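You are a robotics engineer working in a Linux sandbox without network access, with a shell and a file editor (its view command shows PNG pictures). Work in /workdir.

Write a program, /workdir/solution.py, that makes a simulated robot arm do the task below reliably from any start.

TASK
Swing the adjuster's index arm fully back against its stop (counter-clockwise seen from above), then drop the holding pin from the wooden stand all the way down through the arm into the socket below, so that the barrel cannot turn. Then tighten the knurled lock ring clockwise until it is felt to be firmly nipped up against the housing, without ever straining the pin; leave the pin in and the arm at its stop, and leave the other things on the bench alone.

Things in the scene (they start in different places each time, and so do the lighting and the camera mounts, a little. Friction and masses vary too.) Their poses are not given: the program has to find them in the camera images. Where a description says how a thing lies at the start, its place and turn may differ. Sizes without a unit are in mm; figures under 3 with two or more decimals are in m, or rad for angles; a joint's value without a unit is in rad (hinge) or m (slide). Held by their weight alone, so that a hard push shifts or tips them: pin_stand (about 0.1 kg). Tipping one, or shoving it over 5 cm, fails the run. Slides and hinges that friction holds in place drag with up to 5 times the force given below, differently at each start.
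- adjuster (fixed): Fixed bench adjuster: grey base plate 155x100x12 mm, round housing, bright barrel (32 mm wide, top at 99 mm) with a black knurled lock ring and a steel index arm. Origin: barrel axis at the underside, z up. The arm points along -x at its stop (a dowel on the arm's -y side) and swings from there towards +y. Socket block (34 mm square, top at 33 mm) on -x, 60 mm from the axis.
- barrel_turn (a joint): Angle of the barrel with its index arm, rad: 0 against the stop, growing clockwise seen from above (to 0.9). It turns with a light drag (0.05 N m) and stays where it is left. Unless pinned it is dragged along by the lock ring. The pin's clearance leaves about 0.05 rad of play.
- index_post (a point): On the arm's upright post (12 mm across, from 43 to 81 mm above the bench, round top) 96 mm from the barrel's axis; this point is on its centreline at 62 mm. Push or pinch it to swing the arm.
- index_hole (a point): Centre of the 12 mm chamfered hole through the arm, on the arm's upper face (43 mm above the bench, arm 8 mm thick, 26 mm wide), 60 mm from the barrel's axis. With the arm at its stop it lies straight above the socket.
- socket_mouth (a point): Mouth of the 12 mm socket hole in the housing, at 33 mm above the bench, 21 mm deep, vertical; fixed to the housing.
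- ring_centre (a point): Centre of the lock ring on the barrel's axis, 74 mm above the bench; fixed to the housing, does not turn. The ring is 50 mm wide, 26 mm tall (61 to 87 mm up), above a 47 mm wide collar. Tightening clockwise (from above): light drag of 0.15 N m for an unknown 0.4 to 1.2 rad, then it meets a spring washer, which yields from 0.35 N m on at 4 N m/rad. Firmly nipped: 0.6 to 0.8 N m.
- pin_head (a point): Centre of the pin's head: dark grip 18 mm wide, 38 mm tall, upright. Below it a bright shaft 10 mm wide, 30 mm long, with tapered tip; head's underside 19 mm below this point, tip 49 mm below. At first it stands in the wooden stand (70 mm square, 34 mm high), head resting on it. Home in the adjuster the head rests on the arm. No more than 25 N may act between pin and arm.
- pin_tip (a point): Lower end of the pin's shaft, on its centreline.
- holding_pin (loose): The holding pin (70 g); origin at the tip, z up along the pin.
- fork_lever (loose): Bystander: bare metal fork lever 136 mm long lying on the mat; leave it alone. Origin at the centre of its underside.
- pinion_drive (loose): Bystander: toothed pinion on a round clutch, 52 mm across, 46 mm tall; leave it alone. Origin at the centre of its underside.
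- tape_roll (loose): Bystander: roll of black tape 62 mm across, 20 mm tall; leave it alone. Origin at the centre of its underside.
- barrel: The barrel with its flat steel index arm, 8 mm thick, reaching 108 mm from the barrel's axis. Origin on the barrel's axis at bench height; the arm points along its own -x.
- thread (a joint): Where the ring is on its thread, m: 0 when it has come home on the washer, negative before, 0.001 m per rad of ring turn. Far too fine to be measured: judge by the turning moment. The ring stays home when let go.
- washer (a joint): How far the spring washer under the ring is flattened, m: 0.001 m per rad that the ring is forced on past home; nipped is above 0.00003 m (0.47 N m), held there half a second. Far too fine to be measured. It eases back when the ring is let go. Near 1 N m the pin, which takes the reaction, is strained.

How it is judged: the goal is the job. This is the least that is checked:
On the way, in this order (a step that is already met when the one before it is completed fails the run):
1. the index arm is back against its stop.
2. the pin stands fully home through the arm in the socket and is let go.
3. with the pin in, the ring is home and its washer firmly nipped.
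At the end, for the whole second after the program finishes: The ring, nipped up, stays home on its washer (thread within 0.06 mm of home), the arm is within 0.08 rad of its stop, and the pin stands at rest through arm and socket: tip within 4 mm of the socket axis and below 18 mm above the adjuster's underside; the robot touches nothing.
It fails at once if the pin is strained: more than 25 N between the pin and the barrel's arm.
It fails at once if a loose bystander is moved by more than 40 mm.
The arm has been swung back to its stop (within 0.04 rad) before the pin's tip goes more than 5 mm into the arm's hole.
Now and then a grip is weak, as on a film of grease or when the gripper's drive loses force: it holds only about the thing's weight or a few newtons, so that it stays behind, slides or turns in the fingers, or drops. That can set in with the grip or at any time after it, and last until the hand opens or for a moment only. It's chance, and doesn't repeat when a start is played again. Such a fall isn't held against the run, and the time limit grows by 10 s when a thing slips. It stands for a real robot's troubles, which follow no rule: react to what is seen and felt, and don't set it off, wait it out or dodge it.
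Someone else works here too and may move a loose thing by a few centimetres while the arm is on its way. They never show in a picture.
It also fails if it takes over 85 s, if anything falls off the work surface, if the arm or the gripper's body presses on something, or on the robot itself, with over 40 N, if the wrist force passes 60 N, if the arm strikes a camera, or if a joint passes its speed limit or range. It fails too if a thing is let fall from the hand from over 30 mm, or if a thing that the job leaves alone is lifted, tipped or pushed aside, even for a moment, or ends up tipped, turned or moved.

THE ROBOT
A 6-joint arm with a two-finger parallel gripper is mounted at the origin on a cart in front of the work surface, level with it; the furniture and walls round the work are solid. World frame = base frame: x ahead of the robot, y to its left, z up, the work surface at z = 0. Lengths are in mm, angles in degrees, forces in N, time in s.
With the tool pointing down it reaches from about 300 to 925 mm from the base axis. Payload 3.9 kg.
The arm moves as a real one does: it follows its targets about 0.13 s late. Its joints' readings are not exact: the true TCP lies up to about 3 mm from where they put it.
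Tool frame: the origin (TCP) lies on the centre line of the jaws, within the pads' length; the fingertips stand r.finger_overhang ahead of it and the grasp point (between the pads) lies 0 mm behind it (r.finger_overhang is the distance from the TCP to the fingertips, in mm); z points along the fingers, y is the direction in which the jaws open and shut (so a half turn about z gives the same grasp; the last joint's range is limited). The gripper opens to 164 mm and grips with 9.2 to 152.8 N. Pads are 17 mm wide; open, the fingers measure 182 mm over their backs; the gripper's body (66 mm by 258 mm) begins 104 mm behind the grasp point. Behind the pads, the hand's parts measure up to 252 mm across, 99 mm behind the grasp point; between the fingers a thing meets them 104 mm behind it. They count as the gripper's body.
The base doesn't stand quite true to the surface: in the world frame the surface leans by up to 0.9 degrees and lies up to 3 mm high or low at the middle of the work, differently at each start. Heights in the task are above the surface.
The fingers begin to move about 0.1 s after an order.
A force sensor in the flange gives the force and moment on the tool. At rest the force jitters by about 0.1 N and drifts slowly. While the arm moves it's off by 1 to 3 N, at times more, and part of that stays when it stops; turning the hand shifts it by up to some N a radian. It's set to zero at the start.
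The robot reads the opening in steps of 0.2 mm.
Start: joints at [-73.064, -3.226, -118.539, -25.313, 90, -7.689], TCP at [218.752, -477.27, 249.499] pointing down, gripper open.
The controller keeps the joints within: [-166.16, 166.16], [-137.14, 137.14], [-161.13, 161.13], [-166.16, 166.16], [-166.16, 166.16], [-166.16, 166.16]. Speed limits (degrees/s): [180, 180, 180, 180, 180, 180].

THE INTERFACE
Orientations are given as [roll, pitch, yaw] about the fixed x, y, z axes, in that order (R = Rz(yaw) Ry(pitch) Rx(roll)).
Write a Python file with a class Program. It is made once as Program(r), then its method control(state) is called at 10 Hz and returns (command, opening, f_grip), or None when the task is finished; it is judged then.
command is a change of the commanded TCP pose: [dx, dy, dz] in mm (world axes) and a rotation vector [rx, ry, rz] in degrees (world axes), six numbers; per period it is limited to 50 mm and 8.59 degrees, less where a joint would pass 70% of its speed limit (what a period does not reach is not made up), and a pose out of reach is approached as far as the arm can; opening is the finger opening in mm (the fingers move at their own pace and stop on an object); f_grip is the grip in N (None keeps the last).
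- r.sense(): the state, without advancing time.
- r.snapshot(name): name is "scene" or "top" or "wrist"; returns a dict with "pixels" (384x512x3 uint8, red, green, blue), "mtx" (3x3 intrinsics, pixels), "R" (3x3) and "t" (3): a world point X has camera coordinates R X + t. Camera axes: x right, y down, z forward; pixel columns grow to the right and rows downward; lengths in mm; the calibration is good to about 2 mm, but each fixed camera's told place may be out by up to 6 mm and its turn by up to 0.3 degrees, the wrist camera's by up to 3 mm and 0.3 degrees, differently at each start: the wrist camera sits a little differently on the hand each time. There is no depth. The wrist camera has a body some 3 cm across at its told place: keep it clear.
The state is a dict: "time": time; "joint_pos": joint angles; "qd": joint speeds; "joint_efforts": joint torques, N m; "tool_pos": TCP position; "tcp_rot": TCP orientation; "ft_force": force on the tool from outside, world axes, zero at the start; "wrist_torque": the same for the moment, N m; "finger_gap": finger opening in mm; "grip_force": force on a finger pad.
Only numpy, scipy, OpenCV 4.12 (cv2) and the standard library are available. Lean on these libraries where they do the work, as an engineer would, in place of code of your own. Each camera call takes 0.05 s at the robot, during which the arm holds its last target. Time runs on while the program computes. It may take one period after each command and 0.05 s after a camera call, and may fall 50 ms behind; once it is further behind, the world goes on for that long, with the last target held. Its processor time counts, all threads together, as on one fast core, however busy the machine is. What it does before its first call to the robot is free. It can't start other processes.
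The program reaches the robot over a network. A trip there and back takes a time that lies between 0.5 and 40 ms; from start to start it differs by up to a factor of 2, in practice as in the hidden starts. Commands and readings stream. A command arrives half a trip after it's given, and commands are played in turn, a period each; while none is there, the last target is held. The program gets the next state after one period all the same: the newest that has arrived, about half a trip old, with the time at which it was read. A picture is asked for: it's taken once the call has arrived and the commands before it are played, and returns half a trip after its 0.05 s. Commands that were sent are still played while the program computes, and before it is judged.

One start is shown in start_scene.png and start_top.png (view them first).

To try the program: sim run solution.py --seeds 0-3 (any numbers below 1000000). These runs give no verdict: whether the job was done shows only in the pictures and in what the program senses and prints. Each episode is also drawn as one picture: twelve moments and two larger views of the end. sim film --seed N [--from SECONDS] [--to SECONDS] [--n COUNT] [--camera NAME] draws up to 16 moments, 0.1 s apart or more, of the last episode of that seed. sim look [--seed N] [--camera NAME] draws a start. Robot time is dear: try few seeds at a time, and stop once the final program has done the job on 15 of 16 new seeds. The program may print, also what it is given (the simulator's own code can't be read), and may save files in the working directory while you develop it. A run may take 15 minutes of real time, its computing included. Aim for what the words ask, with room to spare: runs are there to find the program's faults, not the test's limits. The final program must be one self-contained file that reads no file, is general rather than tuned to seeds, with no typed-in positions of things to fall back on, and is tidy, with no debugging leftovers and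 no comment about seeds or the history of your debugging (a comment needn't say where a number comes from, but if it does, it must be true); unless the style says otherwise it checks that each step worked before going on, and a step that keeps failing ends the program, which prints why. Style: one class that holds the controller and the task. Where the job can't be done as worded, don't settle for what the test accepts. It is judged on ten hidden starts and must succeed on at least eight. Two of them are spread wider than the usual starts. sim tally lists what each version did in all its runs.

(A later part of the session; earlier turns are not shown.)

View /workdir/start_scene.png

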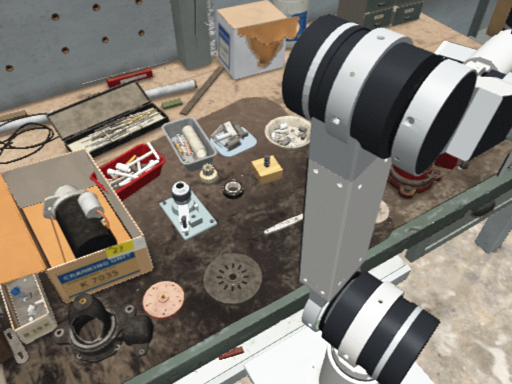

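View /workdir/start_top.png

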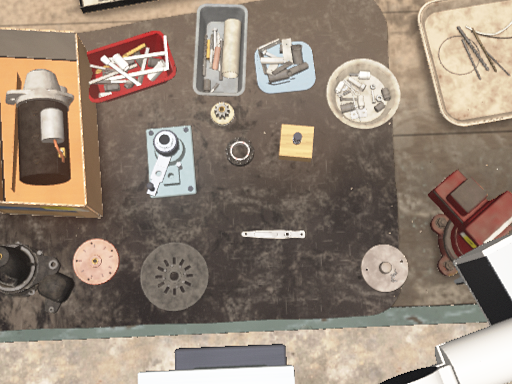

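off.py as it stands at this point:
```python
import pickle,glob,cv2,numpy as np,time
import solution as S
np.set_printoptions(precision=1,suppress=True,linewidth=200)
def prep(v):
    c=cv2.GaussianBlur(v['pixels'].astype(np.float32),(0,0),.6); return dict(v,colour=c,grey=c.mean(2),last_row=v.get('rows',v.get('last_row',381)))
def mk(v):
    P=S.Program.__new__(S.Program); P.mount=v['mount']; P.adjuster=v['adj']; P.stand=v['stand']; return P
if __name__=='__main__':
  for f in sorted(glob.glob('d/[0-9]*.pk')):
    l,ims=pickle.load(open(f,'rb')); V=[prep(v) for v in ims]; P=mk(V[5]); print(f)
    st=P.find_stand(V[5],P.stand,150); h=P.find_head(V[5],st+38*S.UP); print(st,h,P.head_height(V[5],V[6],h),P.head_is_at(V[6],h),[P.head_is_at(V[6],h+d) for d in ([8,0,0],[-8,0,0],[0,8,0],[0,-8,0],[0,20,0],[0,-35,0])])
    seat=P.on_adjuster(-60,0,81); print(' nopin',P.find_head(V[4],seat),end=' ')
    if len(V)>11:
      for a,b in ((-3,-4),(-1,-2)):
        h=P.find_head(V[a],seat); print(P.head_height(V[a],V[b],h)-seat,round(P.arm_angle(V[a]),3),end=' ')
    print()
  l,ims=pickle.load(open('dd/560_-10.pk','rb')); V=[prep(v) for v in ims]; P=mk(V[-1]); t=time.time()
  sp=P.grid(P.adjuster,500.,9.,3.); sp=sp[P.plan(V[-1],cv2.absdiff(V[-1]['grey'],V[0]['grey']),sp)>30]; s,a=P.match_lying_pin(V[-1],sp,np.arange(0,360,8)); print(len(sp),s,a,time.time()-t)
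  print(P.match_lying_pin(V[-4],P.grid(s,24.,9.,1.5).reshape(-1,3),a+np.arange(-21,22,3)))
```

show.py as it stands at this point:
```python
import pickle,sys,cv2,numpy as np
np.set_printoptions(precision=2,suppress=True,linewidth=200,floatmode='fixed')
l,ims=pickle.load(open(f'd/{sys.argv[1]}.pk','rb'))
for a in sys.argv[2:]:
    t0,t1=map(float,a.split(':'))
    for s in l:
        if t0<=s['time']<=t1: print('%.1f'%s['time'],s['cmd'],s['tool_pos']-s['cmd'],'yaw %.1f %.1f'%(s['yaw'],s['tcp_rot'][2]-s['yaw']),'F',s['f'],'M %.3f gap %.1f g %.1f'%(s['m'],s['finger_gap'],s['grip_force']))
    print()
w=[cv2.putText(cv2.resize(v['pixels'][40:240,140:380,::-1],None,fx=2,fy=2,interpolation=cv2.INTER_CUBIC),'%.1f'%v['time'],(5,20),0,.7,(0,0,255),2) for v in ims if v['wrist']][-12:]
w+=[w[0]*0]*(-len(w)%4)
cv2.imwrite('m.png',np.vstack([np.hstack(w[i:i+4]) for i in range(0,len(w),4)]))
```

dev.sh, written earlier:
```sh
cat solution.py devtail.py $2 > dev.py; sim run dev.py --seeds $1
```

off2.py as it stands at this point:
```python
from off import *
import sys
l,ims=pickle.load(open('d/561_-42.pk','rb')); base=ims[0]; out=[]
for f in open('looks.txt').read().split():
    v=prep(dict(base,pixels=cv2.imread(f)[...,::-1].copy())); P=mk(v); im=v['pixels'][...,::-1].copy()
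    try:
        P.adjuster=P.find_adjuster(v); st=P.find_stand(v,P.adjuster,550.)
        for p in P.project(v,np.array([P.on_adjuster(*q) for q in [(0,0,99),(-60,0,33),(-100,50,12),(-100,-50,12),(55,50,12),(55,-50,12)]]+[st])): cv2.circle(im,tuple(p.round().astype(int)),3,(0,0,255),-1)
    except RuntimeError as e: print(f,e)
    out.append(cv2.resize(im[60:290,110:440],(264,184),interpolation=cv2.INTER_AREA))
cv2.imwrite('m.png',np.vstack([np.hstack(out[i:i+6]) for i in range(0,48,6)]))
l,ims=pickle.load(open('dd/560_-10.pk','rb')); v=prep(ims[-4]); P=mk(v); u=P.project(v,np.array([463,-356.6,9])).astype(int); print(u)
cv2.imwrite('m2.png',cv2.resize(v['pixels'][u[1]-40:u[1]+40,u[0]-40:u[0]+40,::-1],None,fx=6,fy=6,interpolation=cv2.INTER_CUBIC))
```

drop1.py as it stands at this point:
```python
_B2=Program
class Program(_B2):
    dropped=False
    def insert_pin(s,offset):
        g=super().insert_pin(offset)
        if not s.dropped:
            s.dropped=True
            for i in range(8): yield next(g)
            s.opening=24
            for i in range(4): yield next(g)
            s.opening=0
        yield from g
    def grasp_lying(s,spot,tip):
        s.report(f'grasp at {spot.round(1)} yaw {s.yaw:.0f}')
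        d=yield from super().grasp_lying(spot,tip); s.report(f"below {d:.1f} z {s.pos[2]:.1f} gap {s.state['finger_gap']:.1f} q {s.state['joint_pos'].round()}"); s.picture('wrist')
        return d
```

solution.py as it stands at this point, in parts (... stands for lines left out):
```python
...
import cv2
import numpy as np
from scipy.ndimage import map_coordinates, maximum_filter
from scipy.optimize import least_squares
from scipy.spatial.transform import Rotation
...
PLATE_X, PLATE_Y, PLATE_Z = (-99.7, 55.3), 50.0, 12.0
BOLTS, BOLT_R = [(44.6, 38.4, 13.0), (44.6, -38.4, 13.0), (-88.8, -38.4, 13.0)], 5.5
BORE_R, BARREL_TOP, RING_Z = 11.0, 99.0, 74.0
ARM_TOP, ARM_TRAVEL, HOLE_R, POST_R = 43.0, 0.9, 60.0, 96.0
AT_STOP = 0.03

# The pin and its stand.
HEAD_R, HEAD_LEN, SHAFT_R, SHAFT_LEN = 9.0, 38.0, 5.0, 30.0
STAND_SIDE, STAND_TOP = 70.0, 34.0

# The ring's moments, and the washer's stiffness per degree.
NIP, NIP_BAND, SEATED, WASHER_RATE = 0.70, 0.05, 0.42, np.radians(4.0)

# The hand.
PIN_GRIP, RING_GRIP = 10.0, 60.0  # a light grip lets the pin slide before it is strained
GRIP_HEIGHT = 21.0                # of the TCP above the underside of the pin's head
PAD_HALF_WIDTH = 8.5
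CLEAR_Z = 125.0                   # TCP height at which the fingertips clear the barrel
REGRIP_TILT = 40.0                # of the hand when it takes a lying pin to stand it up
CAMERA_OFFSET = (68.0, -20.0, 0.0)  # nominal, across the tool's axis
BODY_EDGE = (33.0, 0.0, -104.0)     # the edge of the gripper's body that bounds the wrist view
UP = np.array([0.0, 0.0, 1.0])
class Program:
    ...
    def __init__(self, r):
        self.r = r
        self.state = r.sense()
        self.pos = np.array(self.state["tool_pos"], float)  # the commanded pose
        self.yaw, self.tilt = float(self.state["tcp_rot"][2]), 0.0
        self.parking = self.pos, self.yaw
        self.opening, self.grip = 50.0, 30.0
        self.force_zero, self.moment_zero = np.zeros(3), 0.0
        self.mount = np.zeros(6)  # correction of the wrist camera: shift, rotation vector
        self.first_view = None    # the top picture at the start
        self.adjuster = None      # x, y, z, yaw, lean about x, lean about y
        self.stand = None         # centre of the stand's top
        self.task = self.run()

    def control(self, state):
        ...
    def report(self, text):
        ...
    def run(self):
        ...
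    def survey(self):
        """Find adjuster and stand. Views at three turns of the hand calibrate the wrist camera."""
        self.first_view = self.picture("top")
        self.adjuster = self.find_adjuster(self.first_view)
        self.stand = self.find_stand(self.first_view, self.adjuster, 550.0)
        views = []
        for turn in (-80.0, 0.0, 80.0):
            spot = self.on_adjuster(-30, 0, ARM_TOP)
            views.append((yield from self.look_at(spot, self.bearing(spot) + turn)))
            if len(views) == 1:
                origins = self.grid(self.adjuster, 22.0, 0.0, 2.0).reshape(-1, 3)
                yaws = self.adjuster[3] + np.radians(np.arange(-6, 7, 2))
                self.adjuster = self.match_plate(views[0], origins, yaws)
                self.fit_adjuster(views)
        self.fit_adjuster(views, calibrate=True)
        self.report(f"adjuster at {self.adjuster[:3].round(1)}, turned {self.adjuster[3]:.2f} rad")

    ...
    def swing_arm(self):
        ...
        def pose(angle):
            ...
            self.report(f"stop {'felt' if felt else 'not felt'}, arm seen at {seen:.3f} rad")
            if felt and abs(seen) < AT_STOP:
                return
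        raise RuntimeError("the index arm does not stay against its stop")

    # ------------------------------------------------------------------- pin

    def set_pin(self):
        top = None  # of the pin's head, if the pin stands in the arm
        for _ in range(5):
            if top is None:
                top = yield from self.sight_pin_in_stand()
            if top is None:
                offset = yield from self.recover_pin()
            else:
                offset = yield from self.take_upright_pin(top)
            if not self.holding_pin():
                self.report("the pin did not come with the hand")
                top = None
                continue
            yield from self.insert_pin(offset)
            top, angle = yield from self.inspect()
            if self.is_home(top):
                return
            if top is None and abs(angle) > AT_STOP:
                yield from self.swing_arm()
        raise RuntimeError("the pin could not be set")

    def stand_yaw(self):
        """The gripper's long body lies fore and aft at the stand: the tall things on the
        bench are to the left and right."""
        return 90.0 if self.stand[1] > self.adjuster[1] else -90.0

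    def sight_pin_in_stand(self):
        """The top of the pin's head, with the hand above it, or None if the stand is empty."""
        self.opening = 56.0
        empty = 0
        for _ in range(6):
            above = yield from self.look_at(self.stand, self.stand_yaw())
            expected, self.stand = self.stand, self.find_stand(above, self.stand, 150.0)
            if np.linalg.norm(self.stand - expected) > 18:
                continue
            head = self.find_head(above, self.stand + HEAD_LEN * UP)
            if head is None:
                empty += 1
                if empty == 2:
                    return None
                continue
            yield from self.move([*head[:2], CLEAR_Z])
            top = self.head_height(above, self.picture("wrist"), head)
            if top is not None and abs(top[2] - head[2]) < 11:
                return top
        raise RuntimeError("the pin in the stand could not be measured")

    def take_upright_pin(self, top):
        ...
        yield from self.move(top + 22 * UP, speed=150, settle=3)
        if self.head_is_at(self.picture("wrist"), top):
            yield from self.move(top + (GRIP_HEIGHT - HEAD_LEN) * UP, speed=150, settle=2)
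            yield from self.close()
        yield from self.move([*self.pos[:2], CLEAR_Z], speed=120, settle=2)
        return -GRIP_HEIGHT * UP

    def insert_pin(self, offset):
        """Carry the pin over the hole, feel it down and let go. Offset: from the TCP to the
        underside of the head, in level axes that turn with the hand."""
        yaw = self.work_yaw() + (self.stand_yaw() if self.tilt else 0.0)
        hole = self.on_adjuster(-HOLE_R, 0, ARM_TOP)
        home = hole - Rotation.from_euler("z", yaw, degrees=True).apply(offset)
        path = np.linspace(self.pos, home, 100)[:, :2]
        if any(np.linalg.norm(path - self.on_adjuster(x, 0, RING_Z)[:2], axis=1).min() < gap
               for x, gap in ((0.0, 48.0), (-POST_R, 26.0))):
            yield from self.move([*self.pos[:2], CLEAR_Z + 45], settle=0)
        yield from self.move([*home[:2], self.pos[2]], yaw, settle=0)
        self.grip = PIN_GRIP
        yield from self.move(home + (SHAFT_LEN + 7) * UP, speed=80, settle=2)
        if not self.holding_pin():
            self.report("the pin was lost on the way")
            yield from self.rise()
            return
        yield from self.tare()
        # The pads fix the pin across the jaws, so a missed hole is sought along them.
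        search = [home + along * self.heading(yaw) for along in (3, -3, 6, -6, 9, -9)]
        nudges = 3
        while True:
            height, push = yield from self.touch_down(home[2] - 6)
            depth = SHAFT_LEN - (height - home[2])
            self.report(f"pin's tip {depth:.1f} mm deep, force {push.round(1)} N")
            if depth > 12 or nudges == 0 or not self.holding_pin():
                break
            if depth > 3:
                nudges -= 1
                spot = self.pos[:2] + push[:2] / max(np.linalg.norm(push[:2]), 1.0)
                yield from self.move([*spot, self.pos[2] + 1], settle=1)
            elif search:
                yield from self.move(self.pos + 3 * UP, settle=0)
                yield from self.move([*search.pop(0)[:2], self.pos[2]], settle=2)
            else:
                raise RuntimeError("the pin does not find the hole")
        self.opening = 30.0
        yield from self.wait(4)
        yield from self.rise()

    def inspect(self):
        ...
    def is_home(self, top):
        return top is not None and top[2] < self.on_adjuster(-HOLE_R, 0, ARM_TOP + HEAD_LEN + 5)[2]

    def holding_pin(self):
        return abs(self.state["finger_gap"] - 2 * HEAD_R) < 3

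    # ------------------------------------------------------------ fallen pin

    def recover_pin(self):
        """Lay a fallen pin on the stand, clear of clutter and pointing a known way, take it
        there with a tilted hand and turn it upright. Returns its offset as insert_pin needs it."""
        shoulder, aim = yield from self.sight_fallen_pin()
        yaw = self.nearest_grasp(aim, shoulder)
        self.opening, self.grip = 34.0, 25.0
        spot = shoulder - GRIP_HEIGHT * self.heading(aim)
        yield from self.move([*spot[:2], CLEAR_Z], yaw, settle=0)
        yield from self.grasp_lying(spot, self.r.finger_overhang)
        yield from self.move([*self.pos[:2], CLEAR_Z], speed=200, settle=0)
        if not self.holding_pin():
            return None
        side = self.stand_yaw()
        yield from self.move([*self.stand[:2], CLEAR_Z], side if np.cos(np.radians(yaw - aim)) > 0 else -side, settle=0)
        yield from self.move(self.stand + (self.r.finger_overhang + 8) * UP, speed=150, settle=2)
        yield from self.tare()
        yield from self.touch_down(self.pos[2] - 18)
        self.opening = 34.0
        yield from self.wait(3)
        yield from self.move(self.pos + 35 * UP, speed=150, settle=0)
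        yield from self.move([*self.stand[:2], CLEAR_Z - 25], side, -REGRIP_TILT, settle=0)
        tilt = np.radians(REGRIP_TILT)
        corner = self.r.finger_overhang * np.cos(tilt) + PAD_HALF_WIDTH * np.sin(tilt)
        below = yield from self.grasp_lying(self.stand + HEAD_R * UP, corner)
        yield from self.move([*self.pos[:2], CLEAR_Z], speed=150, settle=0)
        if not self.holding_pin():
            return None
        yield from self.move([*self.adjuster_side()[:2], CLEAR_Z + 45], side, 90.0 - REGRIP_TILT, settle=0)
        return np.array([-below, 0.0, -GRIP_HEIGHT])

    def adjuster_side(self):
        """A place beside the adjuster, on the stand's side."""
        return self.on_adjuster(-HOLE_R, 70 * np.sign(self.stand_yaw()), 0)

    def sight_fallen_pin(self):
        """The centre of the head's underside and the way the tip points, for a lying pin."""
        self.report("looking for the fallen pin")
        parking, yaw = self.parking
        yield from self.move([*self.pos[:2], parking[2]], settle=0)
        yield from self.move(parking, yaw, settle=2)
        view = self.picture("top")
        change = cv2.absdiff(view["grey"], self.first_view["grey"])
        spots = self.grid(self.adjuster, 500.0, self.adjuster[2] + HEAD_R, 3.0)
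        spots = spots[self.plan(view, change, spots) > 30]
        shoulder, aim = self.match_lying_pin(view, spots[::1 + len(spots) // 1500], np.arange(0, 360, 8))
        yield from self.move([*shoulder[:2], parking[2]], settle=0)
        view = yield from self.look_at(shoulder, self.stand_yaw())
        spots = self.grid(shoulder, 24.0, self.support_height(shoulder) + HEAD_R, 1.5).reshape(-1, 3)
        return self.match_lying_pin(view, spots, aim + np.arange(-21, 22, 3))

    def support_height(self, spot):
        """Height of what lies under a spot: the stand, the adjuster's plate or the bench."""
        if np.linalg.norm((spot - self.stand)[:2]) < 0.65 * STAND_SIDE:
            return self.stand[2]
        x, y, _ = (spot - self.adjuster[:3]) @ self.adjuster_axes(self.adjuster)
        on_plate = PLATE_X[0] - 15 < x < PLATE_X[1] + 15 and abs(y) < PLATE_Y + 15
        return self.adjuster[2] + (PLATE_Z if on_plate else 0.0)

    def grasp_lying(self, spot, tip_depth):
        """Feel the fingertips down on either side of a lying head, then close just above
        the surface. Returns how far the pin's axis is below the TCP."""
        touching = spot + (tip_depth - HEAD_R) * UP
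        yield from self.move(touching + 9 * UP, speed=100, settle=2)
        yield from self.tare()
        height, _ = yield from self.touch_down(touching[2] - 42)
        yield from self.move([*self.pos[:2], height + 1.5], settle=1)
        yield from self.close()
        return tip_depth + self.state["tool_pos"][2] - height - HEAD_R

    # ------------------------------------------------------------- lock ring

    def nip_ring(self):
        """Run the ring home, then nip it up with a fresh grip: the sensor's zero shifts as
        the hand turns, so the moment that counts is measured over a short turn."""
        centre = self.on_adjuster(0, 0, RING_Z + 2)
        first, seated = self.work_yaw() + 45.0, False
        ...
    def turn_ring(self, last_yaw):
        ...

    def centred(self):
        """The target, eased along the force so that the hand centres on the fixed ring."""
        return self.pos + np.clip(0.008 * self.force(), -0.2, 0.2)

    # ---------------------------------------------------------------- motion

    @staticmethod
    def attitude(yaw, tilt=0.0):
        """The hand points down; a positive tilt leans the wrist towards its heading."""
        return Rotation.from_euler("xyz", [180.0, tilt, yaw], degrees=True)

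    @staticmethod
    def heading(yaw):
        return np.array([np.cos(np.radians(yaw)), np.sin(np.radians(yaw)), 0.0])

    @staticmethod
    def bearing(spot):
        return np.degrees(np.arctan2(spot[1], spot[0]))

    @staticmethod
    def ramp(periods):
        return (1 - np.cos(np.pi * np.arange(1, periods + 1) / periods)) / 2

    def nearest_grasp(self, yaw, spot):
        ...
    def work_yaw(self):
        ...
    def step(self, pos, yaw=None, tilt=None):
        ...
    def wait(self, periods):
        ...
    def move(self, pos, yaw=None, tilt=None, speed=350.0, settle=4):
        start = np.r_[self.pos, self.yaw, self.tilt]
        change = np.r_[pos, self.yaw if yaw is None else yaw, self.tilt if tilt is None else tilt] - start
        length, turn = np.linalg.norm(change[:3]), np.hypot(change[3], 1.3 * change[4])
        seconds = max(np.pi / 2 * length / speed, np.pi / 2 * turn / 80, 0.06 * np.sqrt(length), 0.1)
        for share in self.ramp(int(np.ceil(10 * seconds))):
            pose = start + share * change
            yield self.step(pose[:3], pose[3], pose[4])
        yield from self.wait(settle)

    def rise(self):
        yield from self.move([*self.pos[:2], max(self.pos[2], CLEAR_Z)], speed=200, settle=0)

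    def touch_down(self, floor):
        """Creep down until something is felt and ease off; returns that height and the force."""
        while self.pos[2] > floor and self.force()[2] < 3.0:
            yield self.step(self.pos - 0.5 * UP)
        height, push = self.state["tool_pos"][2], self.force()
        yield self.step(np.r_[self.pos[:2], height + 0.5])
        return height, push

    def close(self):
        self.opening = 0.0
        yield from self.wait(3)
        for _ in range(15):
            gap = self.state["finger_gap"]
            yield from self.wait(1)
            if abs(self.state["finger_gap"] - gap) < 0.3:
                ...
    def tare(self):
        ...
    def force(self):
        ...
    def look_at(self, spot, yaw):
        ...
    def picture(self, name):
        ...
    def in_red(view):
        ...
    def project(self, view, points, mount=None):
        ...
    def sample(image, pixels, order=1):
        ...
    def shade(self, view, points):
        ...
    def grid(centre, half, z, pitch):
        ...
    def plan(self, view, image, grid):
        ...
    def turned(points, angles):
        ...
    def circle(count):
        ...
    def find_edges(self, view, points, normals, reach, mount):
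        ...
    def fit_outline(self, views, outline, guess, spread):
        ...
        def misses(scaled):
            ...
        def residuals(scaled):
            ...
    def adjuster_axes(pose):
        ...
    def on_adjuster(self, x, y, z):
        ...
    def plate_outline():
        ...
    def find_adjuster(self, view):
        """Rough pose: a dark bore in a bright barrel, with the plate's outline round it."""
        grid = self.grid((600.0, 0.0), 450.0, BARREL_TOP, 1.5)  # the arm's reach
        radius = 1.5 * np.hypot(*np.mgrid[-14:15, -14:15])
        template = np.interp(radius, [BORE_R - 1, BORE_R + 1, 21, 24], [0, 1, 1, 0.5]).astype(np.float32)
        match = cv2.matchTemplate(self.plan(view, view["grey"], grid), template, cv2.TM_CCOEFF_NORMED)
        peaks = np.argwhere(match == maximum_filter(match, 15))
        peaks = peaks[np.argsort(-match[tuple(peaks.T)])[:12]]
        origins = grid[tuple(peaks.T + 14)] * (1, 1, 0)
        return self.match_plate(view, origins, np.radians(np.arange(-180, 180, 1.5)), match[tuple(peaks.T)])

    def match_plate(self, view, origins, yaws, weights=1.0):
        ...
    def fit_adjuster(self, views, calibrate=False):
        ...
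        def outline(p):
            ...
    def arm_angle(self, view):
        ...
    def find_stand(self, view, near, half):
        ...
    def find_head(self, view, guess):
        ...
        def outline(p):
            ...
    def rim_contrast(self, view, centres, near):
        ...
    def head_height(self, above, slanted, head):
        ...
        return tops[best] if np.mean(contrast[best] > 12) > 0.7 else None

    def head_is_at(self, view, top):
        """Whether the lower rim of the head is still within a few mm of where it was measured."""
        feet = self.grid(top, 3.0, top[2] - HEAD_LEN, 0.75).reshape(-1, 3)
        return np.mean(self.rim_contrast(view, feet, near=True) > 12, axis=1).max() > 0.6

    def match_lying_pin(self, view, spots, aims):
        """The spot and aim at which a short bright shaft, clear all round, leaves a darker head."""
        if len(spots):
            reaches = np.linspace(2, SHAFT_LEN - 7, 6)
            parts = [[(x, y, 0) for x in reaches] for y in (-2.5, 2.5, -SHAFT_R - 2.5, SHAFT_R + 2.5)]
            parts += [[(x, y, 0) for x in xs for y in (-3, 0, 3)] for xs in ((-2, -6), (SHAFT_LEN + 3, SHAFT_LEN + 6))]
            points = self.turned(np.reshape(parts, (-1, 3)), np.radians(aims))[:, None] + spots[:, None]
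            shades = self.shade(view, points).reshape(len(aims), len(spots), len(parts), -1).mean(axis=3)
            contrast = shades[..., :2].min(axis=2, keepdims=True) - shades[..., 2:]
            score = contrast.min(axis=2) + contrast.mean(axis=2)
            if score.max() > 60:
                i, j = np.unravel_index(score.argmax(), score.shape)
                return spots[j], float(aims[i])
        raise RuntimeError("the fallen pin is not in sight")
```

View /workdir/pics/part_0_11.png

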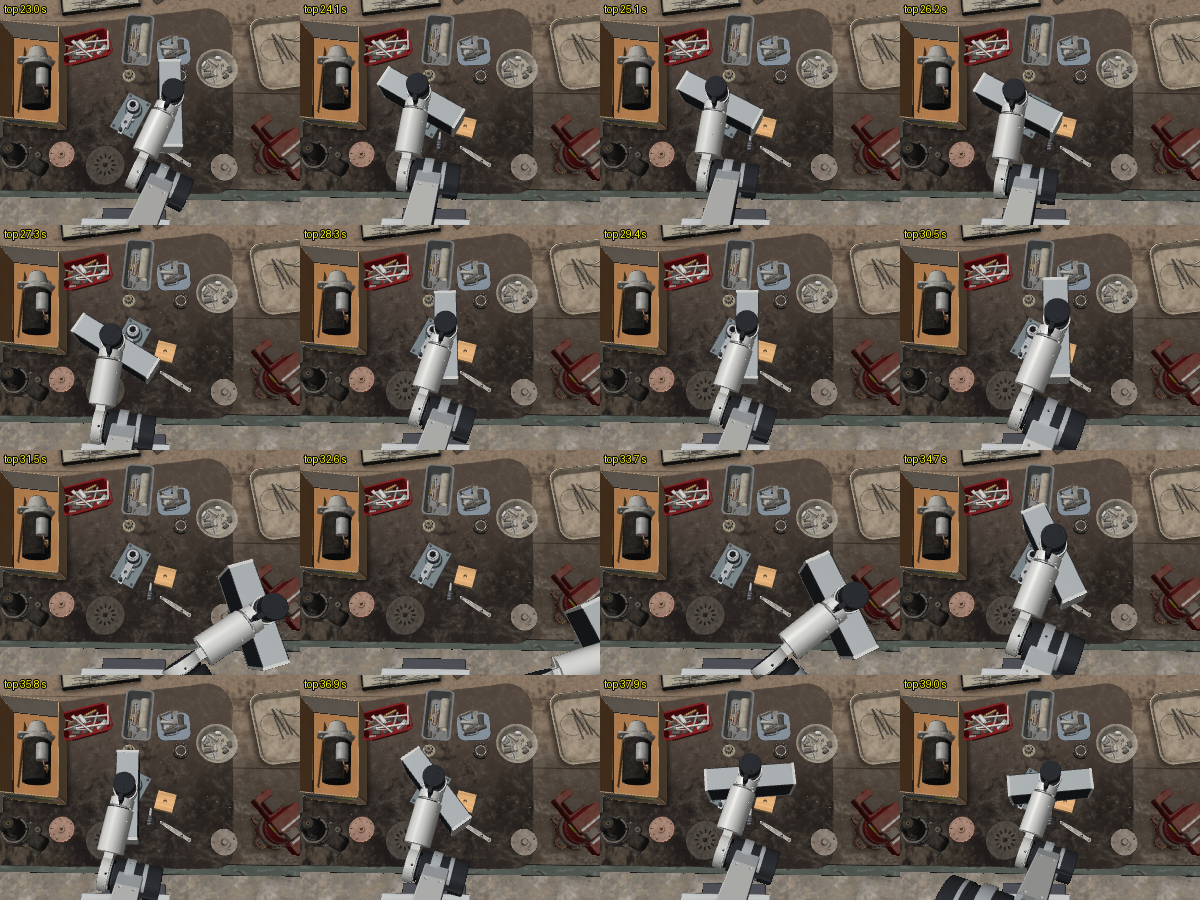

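```bash
cd /workdir; cat > ed2.py <<'E'
s=open('solution.py').read()
def rep(a,b):
    global s
    assert s.count(a)==1,a
    s=s.replace(a,b)
rep('''        match = cv2.matchTemplate(self.plan(view, view["grey"], grid), template, cv2.TM_CCOEFF_NORMED)
''','''        plan = self.plan(view, view["grey"], grid)
        strength = cv2.matchTemplate(plan, template, cv2.TM_CCOEFF)
        match = cv2.matchTemplate(plan, template, cv2.TM_CCOEFF_NORMED)
        match[strength < 0.2 * strength.max()] = 0.0  # correlation means nothing in flat areas
''')
a=s.index('    def match_lying_pin')
s=s[:a]+'''    def match_lying_pin(self, view, spots, aims):
        """The spot and aim at which a short bright shaft, clear all round, leaves a ribbed head."""
        if len(spots):
            reaches = np.linspace(2, SHAFT_LEN - 7, 6)
            parts = [[(x, y, 0) for x in reaches] for y in (-2.5, 2.5, -SHAFT_R - 2.5, SHAFT_R + 2.5)]
            parts += [[(x, y, 0) for x in xs for y in (-3, 0, 3)] for xs in ((-2, -5), (SHAFT_LEN + 3, SHAFT_LEN + 6))]
            parts += [[(x + shift, y, 0) for x in RIBS for y in (-3, 3)] for shift in (0, 5)]
            points = self.turned(np.reshape(parts, (-1, 3)), np.radians(aims))[:, None] + spots[:, None]
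            shades = self.shade(view, points).reshape(len(aims), len(spots), len(parts), -1).mean(axis=3)
            contrast = shades[..., :2].min(axis=2, keepdims=True) - shades[..., 2:6]
            score = contrast.min(axis=2) + contrast.mean(axis=2) + 2 * (shades[..., 6] - shades[..., 7])
            if score.max() > 100:
                i, j = np.unravel_index(score.argmax(), score.shape)
                return spots[j], float(aims[i])
        raise RuntimeError("the fallen pin is not in sight")
'''
rep("STAND_SIDE, STAND_TOP = 70.0, 34.0\n","RIBS = (-9.0, -19.0, -29.0)  # bright rings round the head, from its underside\nSTAND_SIDE, STAND_TOP = 70.0, 34.0\n")
rep('''        yield from self.move([*shoulder[:2], parking[2]], settle=0)
        view = yield from self.look_at(shoulder, self.stand_yaw())
        spots = self.grid(shoulder, 24.0, self.support_height(shoulder) + HEAD_R, 1.5).reshape(-1, 3)
        return self.match_lying_pin(view, spots, aim + np.arange(-21, 22, 3))
''','''        shaft = shoulder + SHAFT_LEN / 2 * self.heading(aim)
        yield from self.move([*(shaft + parking)[:2] / 2, parking[2]], settle=0)
        view = yield from self.look_at(shaft, self.stand_yaw())
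        z = self.support_height(shoulder) + HEAD_R
        aims = aim + np.r_[-24:25:6, 156:205:6]  # the top picture may have it end for end
        shoulder, aim = self.match_lying_pin(view, self.grid(shaft, 40.0, z, 2.5).reshape(-1, 3), aims)
        return self.match_lying_pin(view, self.grid(shoulder, 4.0, z, 0.5).reshape(-1, 3), aim + np.arange(-6, 7))
''')
rep('''        yield from self.move(touching + 9 * UP, speed=100, settle=2)
        yield from self.tare()
        height, _ = yield from self.touch_down(touching[2] - 42)
''','''        yield from self.move([*touching[:2], self.adjuster[2] + 52 + tip_depth], speed=150, settle=2)
        yield from self.tare()
        height, _ = yield from self.touch_down(touching[2] + 6, pace=1.6)
        if height > touching[2] + 17:
            raise RuntimeError("something keeps the fingers from the fallen pin")
        height, _ = yield from self.touch_down(touching[2] - 42)
''')
rep('''    def touch_down(self, floor):''','''    def touch_down(self, floor, pace=0.5):''')
rep("self.pos - 0.5 * UP","self.pos - pace * UP")
rep('''        yield self.step(np.r_[self.pos[:2], height + 0.5])
''','''        if push[2] >= 3.0:
            yield self.step(np.r_[self.pos[:2], height + 0.5])
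''')
rep("self.opening, self.grip = 34.0, 25.0","self.opening, self.grip = 30.0, 25.0")
open('solution.py','w').write(s)
E
python3 ed2.py
python3 - <<'E'
s=open('/workdir/devtail.py').read()
s=s.replace("        return v\n","        if s.state['time']>26 and getattr(s,'dropped',0): _pk.dump((s.log,s.ims),open(f'/workdir/d/{s.tag}.pk','wb'))\n        return v\n")
open('/workdir/devtail.py','w').write(s)
E
python3 off2.py; python3 - <<'E'
from off import *
l,ims=pickle.load(open('d/x.pk','rb')); v=prep(ims[0]); P=mk(v); print(P.find_adjuster(v))
l,ims=pickle.load(open('dd/560_-10.pk','rb')); v=prep(ims[-4]); P=mk(v)
s,a=P.match_lying_pin(v,P.grid((463,-330),45.,9.,2.5).reshape(-1,3),np.arange(0,360,6)); s,a=P.match_lying_pin(v,P.grid(s,4.,9.,.5).reshape(-1,3),a+np.arange(-6,7)); print(s,a)
print(P.shade(v,s+np.outer(np.arange(-42,36,1),P.heading(a))).round())
E
sh dev.sh 11-12 drop1.py
```

```text
[649.5  82.5   0.   -0.3   0.    0. ]
[ 468.5 -318.     9. ] 341.0
[ 74.  76.  79.  85.  94. 105. 115. 124. 134. 146. 165. 181. 195. 191. 180. 160. 146. 137. 137. 142. 157. 174. 189. 190. 183. 164. 148. 139. 137. 141. 156. 173. 189. 195. 188. 169. 151. 140. 133.
 131. 135. 143. 164. 189. 216. 233. 244. 247. 249. 249. 250. 250. 249. 250. 249. 249. 250. 250. 250. 250. 250. 249. 250. 250. 250. 250. 250. 249. 248. 247. 244. 237. 226. 203. 171. 138. 115. 102.]
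seed 11: ran (41.85 s, 0.13 s of it while the program computed)
  peaks (forces smoothed over 0.04 s; joint_speed as a share of its limit): {'wrist_N': 21.45, 'joint_speed': 0.49}
  printed:
    tag 542_-20
      7.4 s  adjuster at [553.1 -18.2  -3.3], turned -0.48 rad
     16.4 s  stop felt, arm seen at 0.000 rad
     24.8 s  the pin was lost on the way
     26.8 s  pin not seen, arm seen at -0.004 rad
     29.1 s  looking for the fallen pin
     37.3 s  grasp at [ 474.5 -106.4    5.7] yaw 4
     39.8 s  giving up: something keeps the fingers from the fallen pin
seed 12: stopped at 85.00 s: out of time (85.0 s, 0.15 s of it while the program computed)
  peaks (forces smoothed over 0.04 s; joint_speed as a share of its limit): {'wrist_N': 26.92, 'joint_speed': 0.67}
  printed:
    tag 650_82
      8.0 s  adjuster at [651.8  79.6   2.6], turned -0.33 rad
     17.1 s  stop felt, arm seen at 0.000 rad
     26.1 s  the pin was lost on the way
     28.0 s  pin not seen, arm seen at 0.000 rad
     30.5 s  looking for the fallen pin
     39.6 s  grasp at [568.4  11.6  11.6] yaw 57
     45.7 s  below 3.3 z 15.4 gap 17.4 q [  -6.   30. -129.  -68.   90.  -63.]
     55.5 s  grasp at [ 418.2 -262.9   45.6] yaw -90
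     59.3 s  below 6.5 z 51.5 gap 17.1 q [ -20.   48. -150. -124.   53.   65.]
     71.8 s  pin's tip 26.4 mm deep, force [-1.9  4.1  4.3] N
     76.3 s  pin 0.0 mm above home, arm seen at 0.000 rad
seed 11 drawn, picture: /workdir/pics/film_16_11.png
seed 12 drawn, picture: /workdir/pics/film_16_12.png
2 run
Traceback (most recent call last):
  File "/workdir/off2.py", line 3, in <module>
    l,ims=pickle.load(open('d/561_-42.pk','rb')); base=ims[0]; out=[]
                      ~~~~^^^^^^^^^^^^^^^^^^^^^
FileNotFoundError: [Errno 2] No such file or directory: 'd/561_-42.pk'
```

```bash
cd /workdir; sed -i "s#d/561_-42#old/561_-42#" off2.py; python3 show.py 650_82; cp m.png m3.png; python3 - <<'E'
from off import *
l,ims=pickle.load(open('d/542_-20.pk','rb')); print([(v['name'],round(v['time'],1)) for v in ims])
cv2.imwrite('m2.png',np.hstack([cv2.resize(ims[-2]['pixels'][150:290,190:330,::-1],None,fx=5,fy=5,interpolation=cv2.INTER_CUBIC),cv2.resize(ims[-1]['pixels'][50:225,160:335,::-1],None,fx=4,fy=4,interpolation=cv2.INTER_CUBIC)]))
P=mk(ims[-1]); print(P.stand,P.project(prep(ims[-1]),np.array([474.5,-106.4,5.7])))
E
```

View /workdir/m2.png

View /workdir/pics/film_16_12.png

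```text
[('top', 0.0), ('wrist', 3.3), ('wrist', 5.3), ('wrist', 7.4), ('wrist', 16.4), ('wrist', 18.2), ('wrist', 19.2), ('wrist', 20.1), ('wrist', 25.7), ('wrist', 26.8), ('wrist', 28.6), ('wrist', 29.1), ('top', 32.3), ('wrist', 35.3)]
[ 486.8 -139.2   30.7] [218.3 139. ]
```

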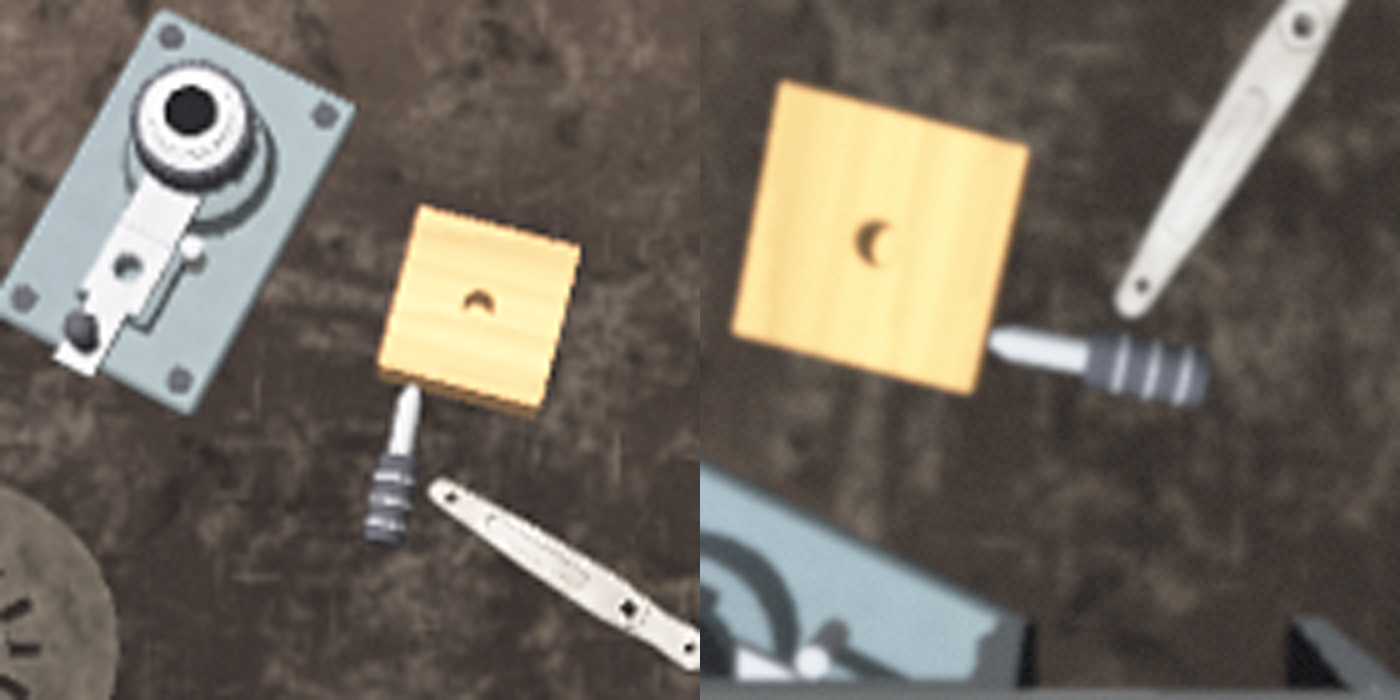

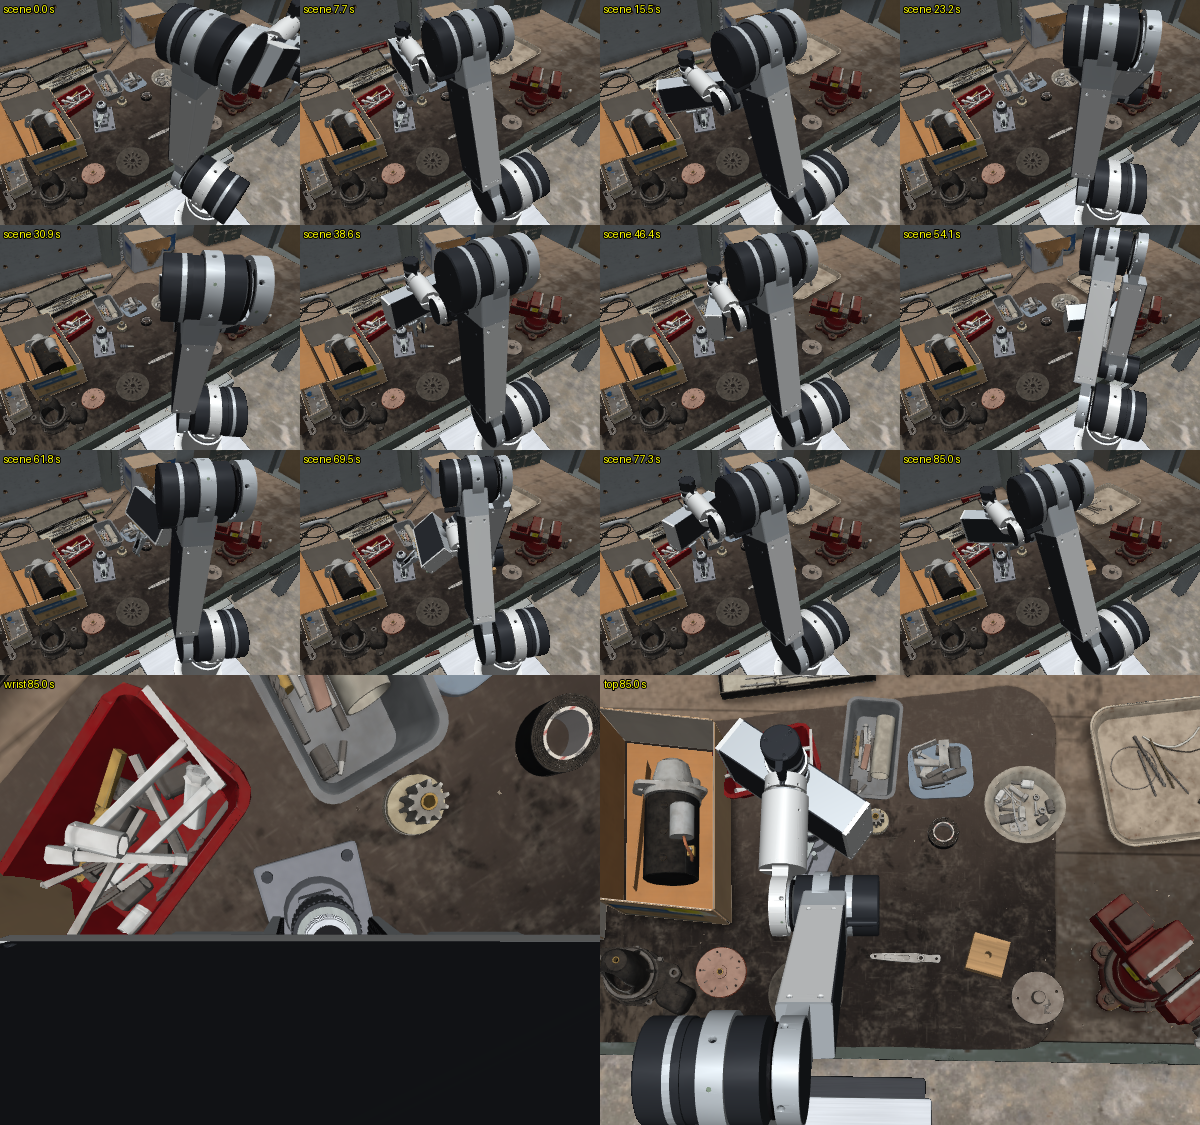

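```bash
cd /workdir; cat > ed3.py <<'E'
s=open('solution.py').read()
def rep(a,b):
    global s
    assert s.count(a)==1,a
    s=s.replace(a,b)
def between(a,b,new):
    global s
    i=s.index(a); j=s.index(b,i) if b else len(s)
    s=s[:i]+new+s[j:]
rep("for turn in (-80.0, 0.0, 80.0):","for turn in (80.0, 0.0, -80.0):")
rep("RIBS = (-9.0, -19.0, -29.0)","RIBS = (-9.5, -19.5, -29.5)")
between("    def set_pin(self):","    def stand_yaw",'''    def set_pin(self):
        top = None  # of the pin's head, if the pin stands in the arm
        for _ in range(5):
            if top is None and self.is_near(self.stand, 60.0, or_untouched=True):
                top = yield from self.sight_pin_in_stand()
            if top is None:
                offset = yield from self.recover_pin()
            else:
                offset = yield from self.take_upright_pin(top)
            yield from self.while_holding(self.carry_pin(offset))
            if self.holding_pin():
                yield from self.lower_pin(offset)
            else:
                self.report("the pin is not in the hand")
                yield from self.rise()
            top, angle = None, 0.0
            if self.is_near(self.on_adjuster(-HOLE_R, 0, 0), 40.0):
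                top, angle = yield from self.inspect()
            if self.is_home(top):
                return
            if top is None and abs(angle) > AT_STOP:
                yield from self.swing_arm()
        raise RuntimeError("the pin could not be set")

'''.replace('''        top = None  # of the pin's head, if the pin stands in the arm
        for _ in range(5):
            if top is None and self.is_near(self.stand, 60.0, or_untouched=True):
''','''        """Bring the pin home from wherever it is: the stand, the bench or part-way in the arm."""
        top, left_at = None, self.stand  # the top of an upright pin; where the hand last had it
        for _ in range(5):
            if top is None and self.distance(left_at, self.stand) < 60:
''').replace('''            top, angle = None, 0.0
            if self.is_near(self.on_adjuster(-HOLE_R, 0, 0), 40.0):''','''            top, angle, left_at = None, 0.0, self.pos
            if self.distance(left_at, self.on_adjuster(-HOLE_R, 0, 0)) < 40:'''))
rep('''            if top is not None and abs(top[2] - head[2]) < 11:
''','''            if top is not None and abs(top[2] - head[2]) < 11:
                self.stand_height = top[2] - HEAD_LEN
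''')
rep('''        self.task = self.run()
''','''        self.stand_height = None  # of its top, measured on the pin
        self.task = self.run()
''')
rep('''        self.fit_adjuster(views, calibrate=True)
''','''        self.fit_adjuster(views, calibrate=True)
        self.stand_height = self.adjuster[2] + STAND_TOP
''')
between("    def insert_pin(self","        # The pads fix",'''    def home_pose(self, offset):
        """The hand's place and yaw with the pin home. Offset: from the TCP to the underside
        of the head, in level axes that turn with the hand. A tilted hand leans to the side."""
        yaw = self.work_yaw() + (self.stand_yaw() if self.tilt else 0.0)
        hole = self.on_adjuster(-HOLE_R, 0, ARM_TOP)
        return hole - Rotation.from_euler("z", yaw, degrees=True).apply(offset), yaw

    def carry_pin(self, offset):
        """Bring the tip just above the hole, going high if the ring or the post is in the way."""
        home, yaw = self.home_pose(offset)
        path = np.linspace(self.pos, home, 100)
        blocked = any(self.distance(path, self.on_adjuster(x, 0, RING_Z)).min() < gap
                      for x, gap in ((0.0, 48.0), (-POST_R, 26.0)))
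        if blocked or self.tilt:
            yield from self.move([*self.pos[:2], CLEAR_Z + 45], settle=0)
        yield from self.move([*home[:2], self.pos[2]], yaw, 90.0 - REGRIP_TILT if self.tilt else 0.0, settle=0)
        self.grip = PIN_GRIP
        yield from self.move(home + (SHAFT_LEN + 6) * UP, speed=120)

    def while_holding(self, motion):
        """Run a motion, but break it off if the pin leaves the hand."""
        while self.holding_pin():
            command = next(motion, None)
            if command is None:
                return
            yield command

    def lower_pin(self, offset):
        """Feel the pin down through arm and socket, and let it drop the last few mm."""
        home, yaw = self.home_pose(offset)
        yield from self.tare()
''')
rep("self.touch_down(home[2] - 6)","self.touch_down(home[2] + 3, pace=0.6)")
rep('''        self.opening = 30.0
        yield from self.wait(4)''','''        self.opening = 30.0
        yield from self.wait(6)''')
between("    def recover_pin(self):","    def support_height",'''    def recover_pin(self):
        """Lay a fallen pin on the stand, clear of clutter and pointing a known way, and take it
        there with a tilted hand that can turn it upright. Returns its offset from the TCP."""
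        shoulder, aim = yield from self.sight_fallen_pin()
        yaw, side = self.nearest_grasp(aim, shoulder), self.stand_yaw()
        self.opening, self.grip = 30.0, 25.0
        spot = shoulder - GRIP_HEIGHT * self.heading(aim)
        yield from self.move([*spot[:2], CLEAR_Z], yaw, settle=0)
        yield from self.move([*spot[:2], self.stand_height + 26], speed=200, settle=2)
        yield from self.tare()
        height, _ = yield from self.touch_down(spot[2] + 8, pace=1.6)
        if height > spot[2] + 19:
            raise RuntimeError("something keeps the fingers from the fallen pin")
        below = yield from self.grasp_lying(self.r.finger_overhang)
        yield from self.rise()
        if not self.holding_pin():
            return None
        spot = np.r_[self.stand[:2], self.stand_height + HEAD_R]
        yield from self.move([*spot[:2], CLEAR_Z], side if self.heading(yaw) @ self.heading(aim) > 0 else -side, settle=0)
        yield from self.move(spot + (below + 4) * UP, speed=200, settle=2)
        yield from self.tare()
        yield from self.touch_down(self.pos[2] - 14)
        self.opening = 34.0
        yield from self.wait(3)
        yield from self.move(self.pos + 35 * UP, settle=0)
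        yield from self.move(self.pos, side, -REGRIP_TILT, settle=0)
        tilt = np.radians(REGRIP_TILT)
        corner = self.r.finger_overhang * np.cos(tilt) + PAD_HALF_WIDTH * np.sin(tilt)
        yield from self.move(spot + (corner - HEAD_R + 4) * UP, speed=150, settle=2)
        yield from self.tare()
        below = yield from self.grasp_lying(corner)
        return np.array([-below, 0.0, -GRIP_HEIGHT])

    def sight_fallen_pin(self):
        """The centre of the head's underside and the way the tip points, for a lying pin."""
        self.report("looking for the fallen pin")
        parking, yaw = self.parking
        yield from self.move([*(2 * self.pos + parking)[:2] / 3, parking[2]], (2 * self.yaw + yaw) / 3, 0.0, settle=0)
        yield from self.move(parking, yaw, settle=1)
        view = self.picture("top")
        change = cv2.absdiff(view["grey"], self.first_view["grey"])
        spots = self.grid(self.adjuster, 500.0, self.adjuster[2] + HEAD_R, 2.5)
        spots = spots[self.plan(view, change, spots) > 30]
        shoulder, aim = self.match_lying_pin(view, spots[::1 + len(spots) // 2000], np.arange(0, 360, 8))
        shaft = shoulder + SHAFT_LEN / 2 * self.heading(aim)
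        yaw = self.nearest_grasp(aim, shaft)
        yield from self.move([*(shaft + parking)[:2] / 2, parking[2]], (self.yaw + yaw) / 2, settle=0)
        view = yield from self.look_at(shaft, yaw)
        z = self.support_height(shoulder) + HEAD_R
        aims = aim + np.r_[-24:25:6, 156:205:6]  # the top picture may have it end for end
        shoulder, aim = self.match_lying_pin(view, self.grid(shaft, 40.0, z, 2.0).reshape(-1, 3), aims)
        return self.match_lying_pin(view, self.grid(shoulder, 4.0, z, 0.5).reshape(-1, 3), aim + np.arange(-6, 7))

''')
rep('''        if np.linalg.norm((spot - self.stand)[:2]) < 0.65 * STAND_SIDE:
            return self.stand[2]''','''        if self.distance(spot, self.stand) < 0.6 * STAND_SIDE:
            return self.stand_height''')
rep("PLATE_X[0] - 15 < x < PLATE_X[1] + 15 and abs(y) < PLATE_Y + 15","PLATE_X[0] - 5 < x < PLATE_X[1] + 5 and abs(y) < PLATE_Y + 5")
between("    def grasp_lying(","    # ------------------------------------------------------------- lock ring",'''    def grasp_lying(self, tip_depth):
        """Feel the fingertips down on either side of a lying head, then close just above
        the surface. Returns how far the pin's axis is below the TCP."""
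        height, _ = yield from self.touch_down(self.pos[2] - 30)
        yield from self.move([*self.pos[:2], height + 1.5], settle=0)
        yield from self.close()
        return tip_depth + self.state["tool_pos"][2] - height - HEAD_R

''')
rep('''    @staticmethod
    def ramp(''','''    @staticmethod
    def distance(a, b):
        """Seen from above."""
        return np.linalg.norm((a - b)[..., :2], axis=-1)

    @staticmethod
    def ramp(''')
rep("np.linalg.norm(self.stand - expected) > 18","self.distance(self.stand, expected) > 18")
rep('''        yield from self.wait(settle)

''','''        yield from self.wait(settle)
        if settle >= 4 and (np.abs(self.shortfall()) > (3, 3, 3, 1, 1, 1)).any():
            yield from self.catch_up()

    def shortfall(self):
        """The command that leads from the measured pose to the target."""
        turn = self.attitude(self.yaw, self.tilt) * Rotation.from_euler("xyz", self.state["tcp_rot"], degrees=True).inv()
        return np.r_[self.pos - self.state["tool_pos"], turn.as_rotvec(degrees=True)]

    def catch_up(self):
        """Make up what the arm's speed limits cut off; at the end of its reach, accept where it is."""
        yield from self.wait(3)
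        rest = self.shortfall()
        for share in np.diff(self.ramp(8), prepend=0.0):
            yield share * rest
        yield from self.wait(5)
        if np.linalg.norm(self.shortfall()[:3]) > 3:
            self.pos = np.array(self.state["tool_pos"], float)

''')
between("            shades = self.shade(view, points).reshape(len(aims)","                i, j = np.unravel",'''            blue = dict(view, grey=view["colour"][..., 2])  # in which the wood is dark too
            shades = self.shade(blue, points).reshape(len(aims), len(spots), len(parts), -1).mean(axis=3)
            contrast = shades[..., :2].min(axis=2, keepdims=True) - shades[..., 2:6]
            score = contrast[..., :3].min(axis=2) + contrast.mean(axis=2) + 3 * (shades[..., 6] - shades[..., 7])
            if score.max() > 120:
''')
open('solution.py','w').write(s)
E
python3 ed3.py
python3 - <<'E'
from off import *
for f,k in (('d/542_-20.pk',(12,13)),('d/650_82.pk',None)):
    l,ims=pickle.load(open(f,'rb')); V=[prep(v) for v in ims]; i=[j for j,v in enumerate(V) if v['name']=='top'][1]; P=mk(V[i])
    sp=P.grid(P.adjuster,500.,9.,2.5); sp=sp[P.plan(V[i],cv2.absdiff(V[i]['grey'],V[0]['grey']),sp)>30]; s,a=P.match_lying_pin(V[i],sp,np.arange(0,360,8)); print(len(sp),s,a)
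    g=P.grid(s+15*P.heading(a),40.,9.,2.).reshape(-1,3)
    print(P.match_lying_pin(V[i+1],g,a+np.r_[-24:25:6,156:205:6]))
E
cat > drop1.py <<'E'
_B2=Program
class Program(_B2):
    dropped=False
    def carry_pin(s,offset):
        g=super().carry_pin(offset)
        if not s.dropped:
            s.dropped=True
            for i in range(7): yield next(g)
            s.fake=4
        yield from g
    fake=0
    def holding_pin(s): return s.fake>0 or super().holding_pin()
    def control(s,st):
        o=super().control(st)
        if s.fake>0 and o: s.fake-=1; return o[0],24,o[2]
        return o
    def grasp_lying(s,tip):
        s.report(f'grasp at {s.pos.round(1)} yaw {s.yaw:.0f}')
        d=yield from super().grasp_lying(tip); s.report(f"below {d:.1f} z {s.pos[2]:.1f} gap {s.state['finger_gap']:.1f} q {s.state['joint_pos'].round()}")
        return d
    def catch_up(s):
        s.report(f'catch up {s.shortfall().round(1)}'); yield from super().catch_up()
E
python3 off2.py
```

```text
783 [ 415.7 -108.3    9. ] 352.0
(array([ 424.5, -106.4,    9. ]), 352.0)
602 [554.4  -3.    9. ] 240.0
(array([556.9,  -6. ,   9. ]), 240.0)
[451 174]
```

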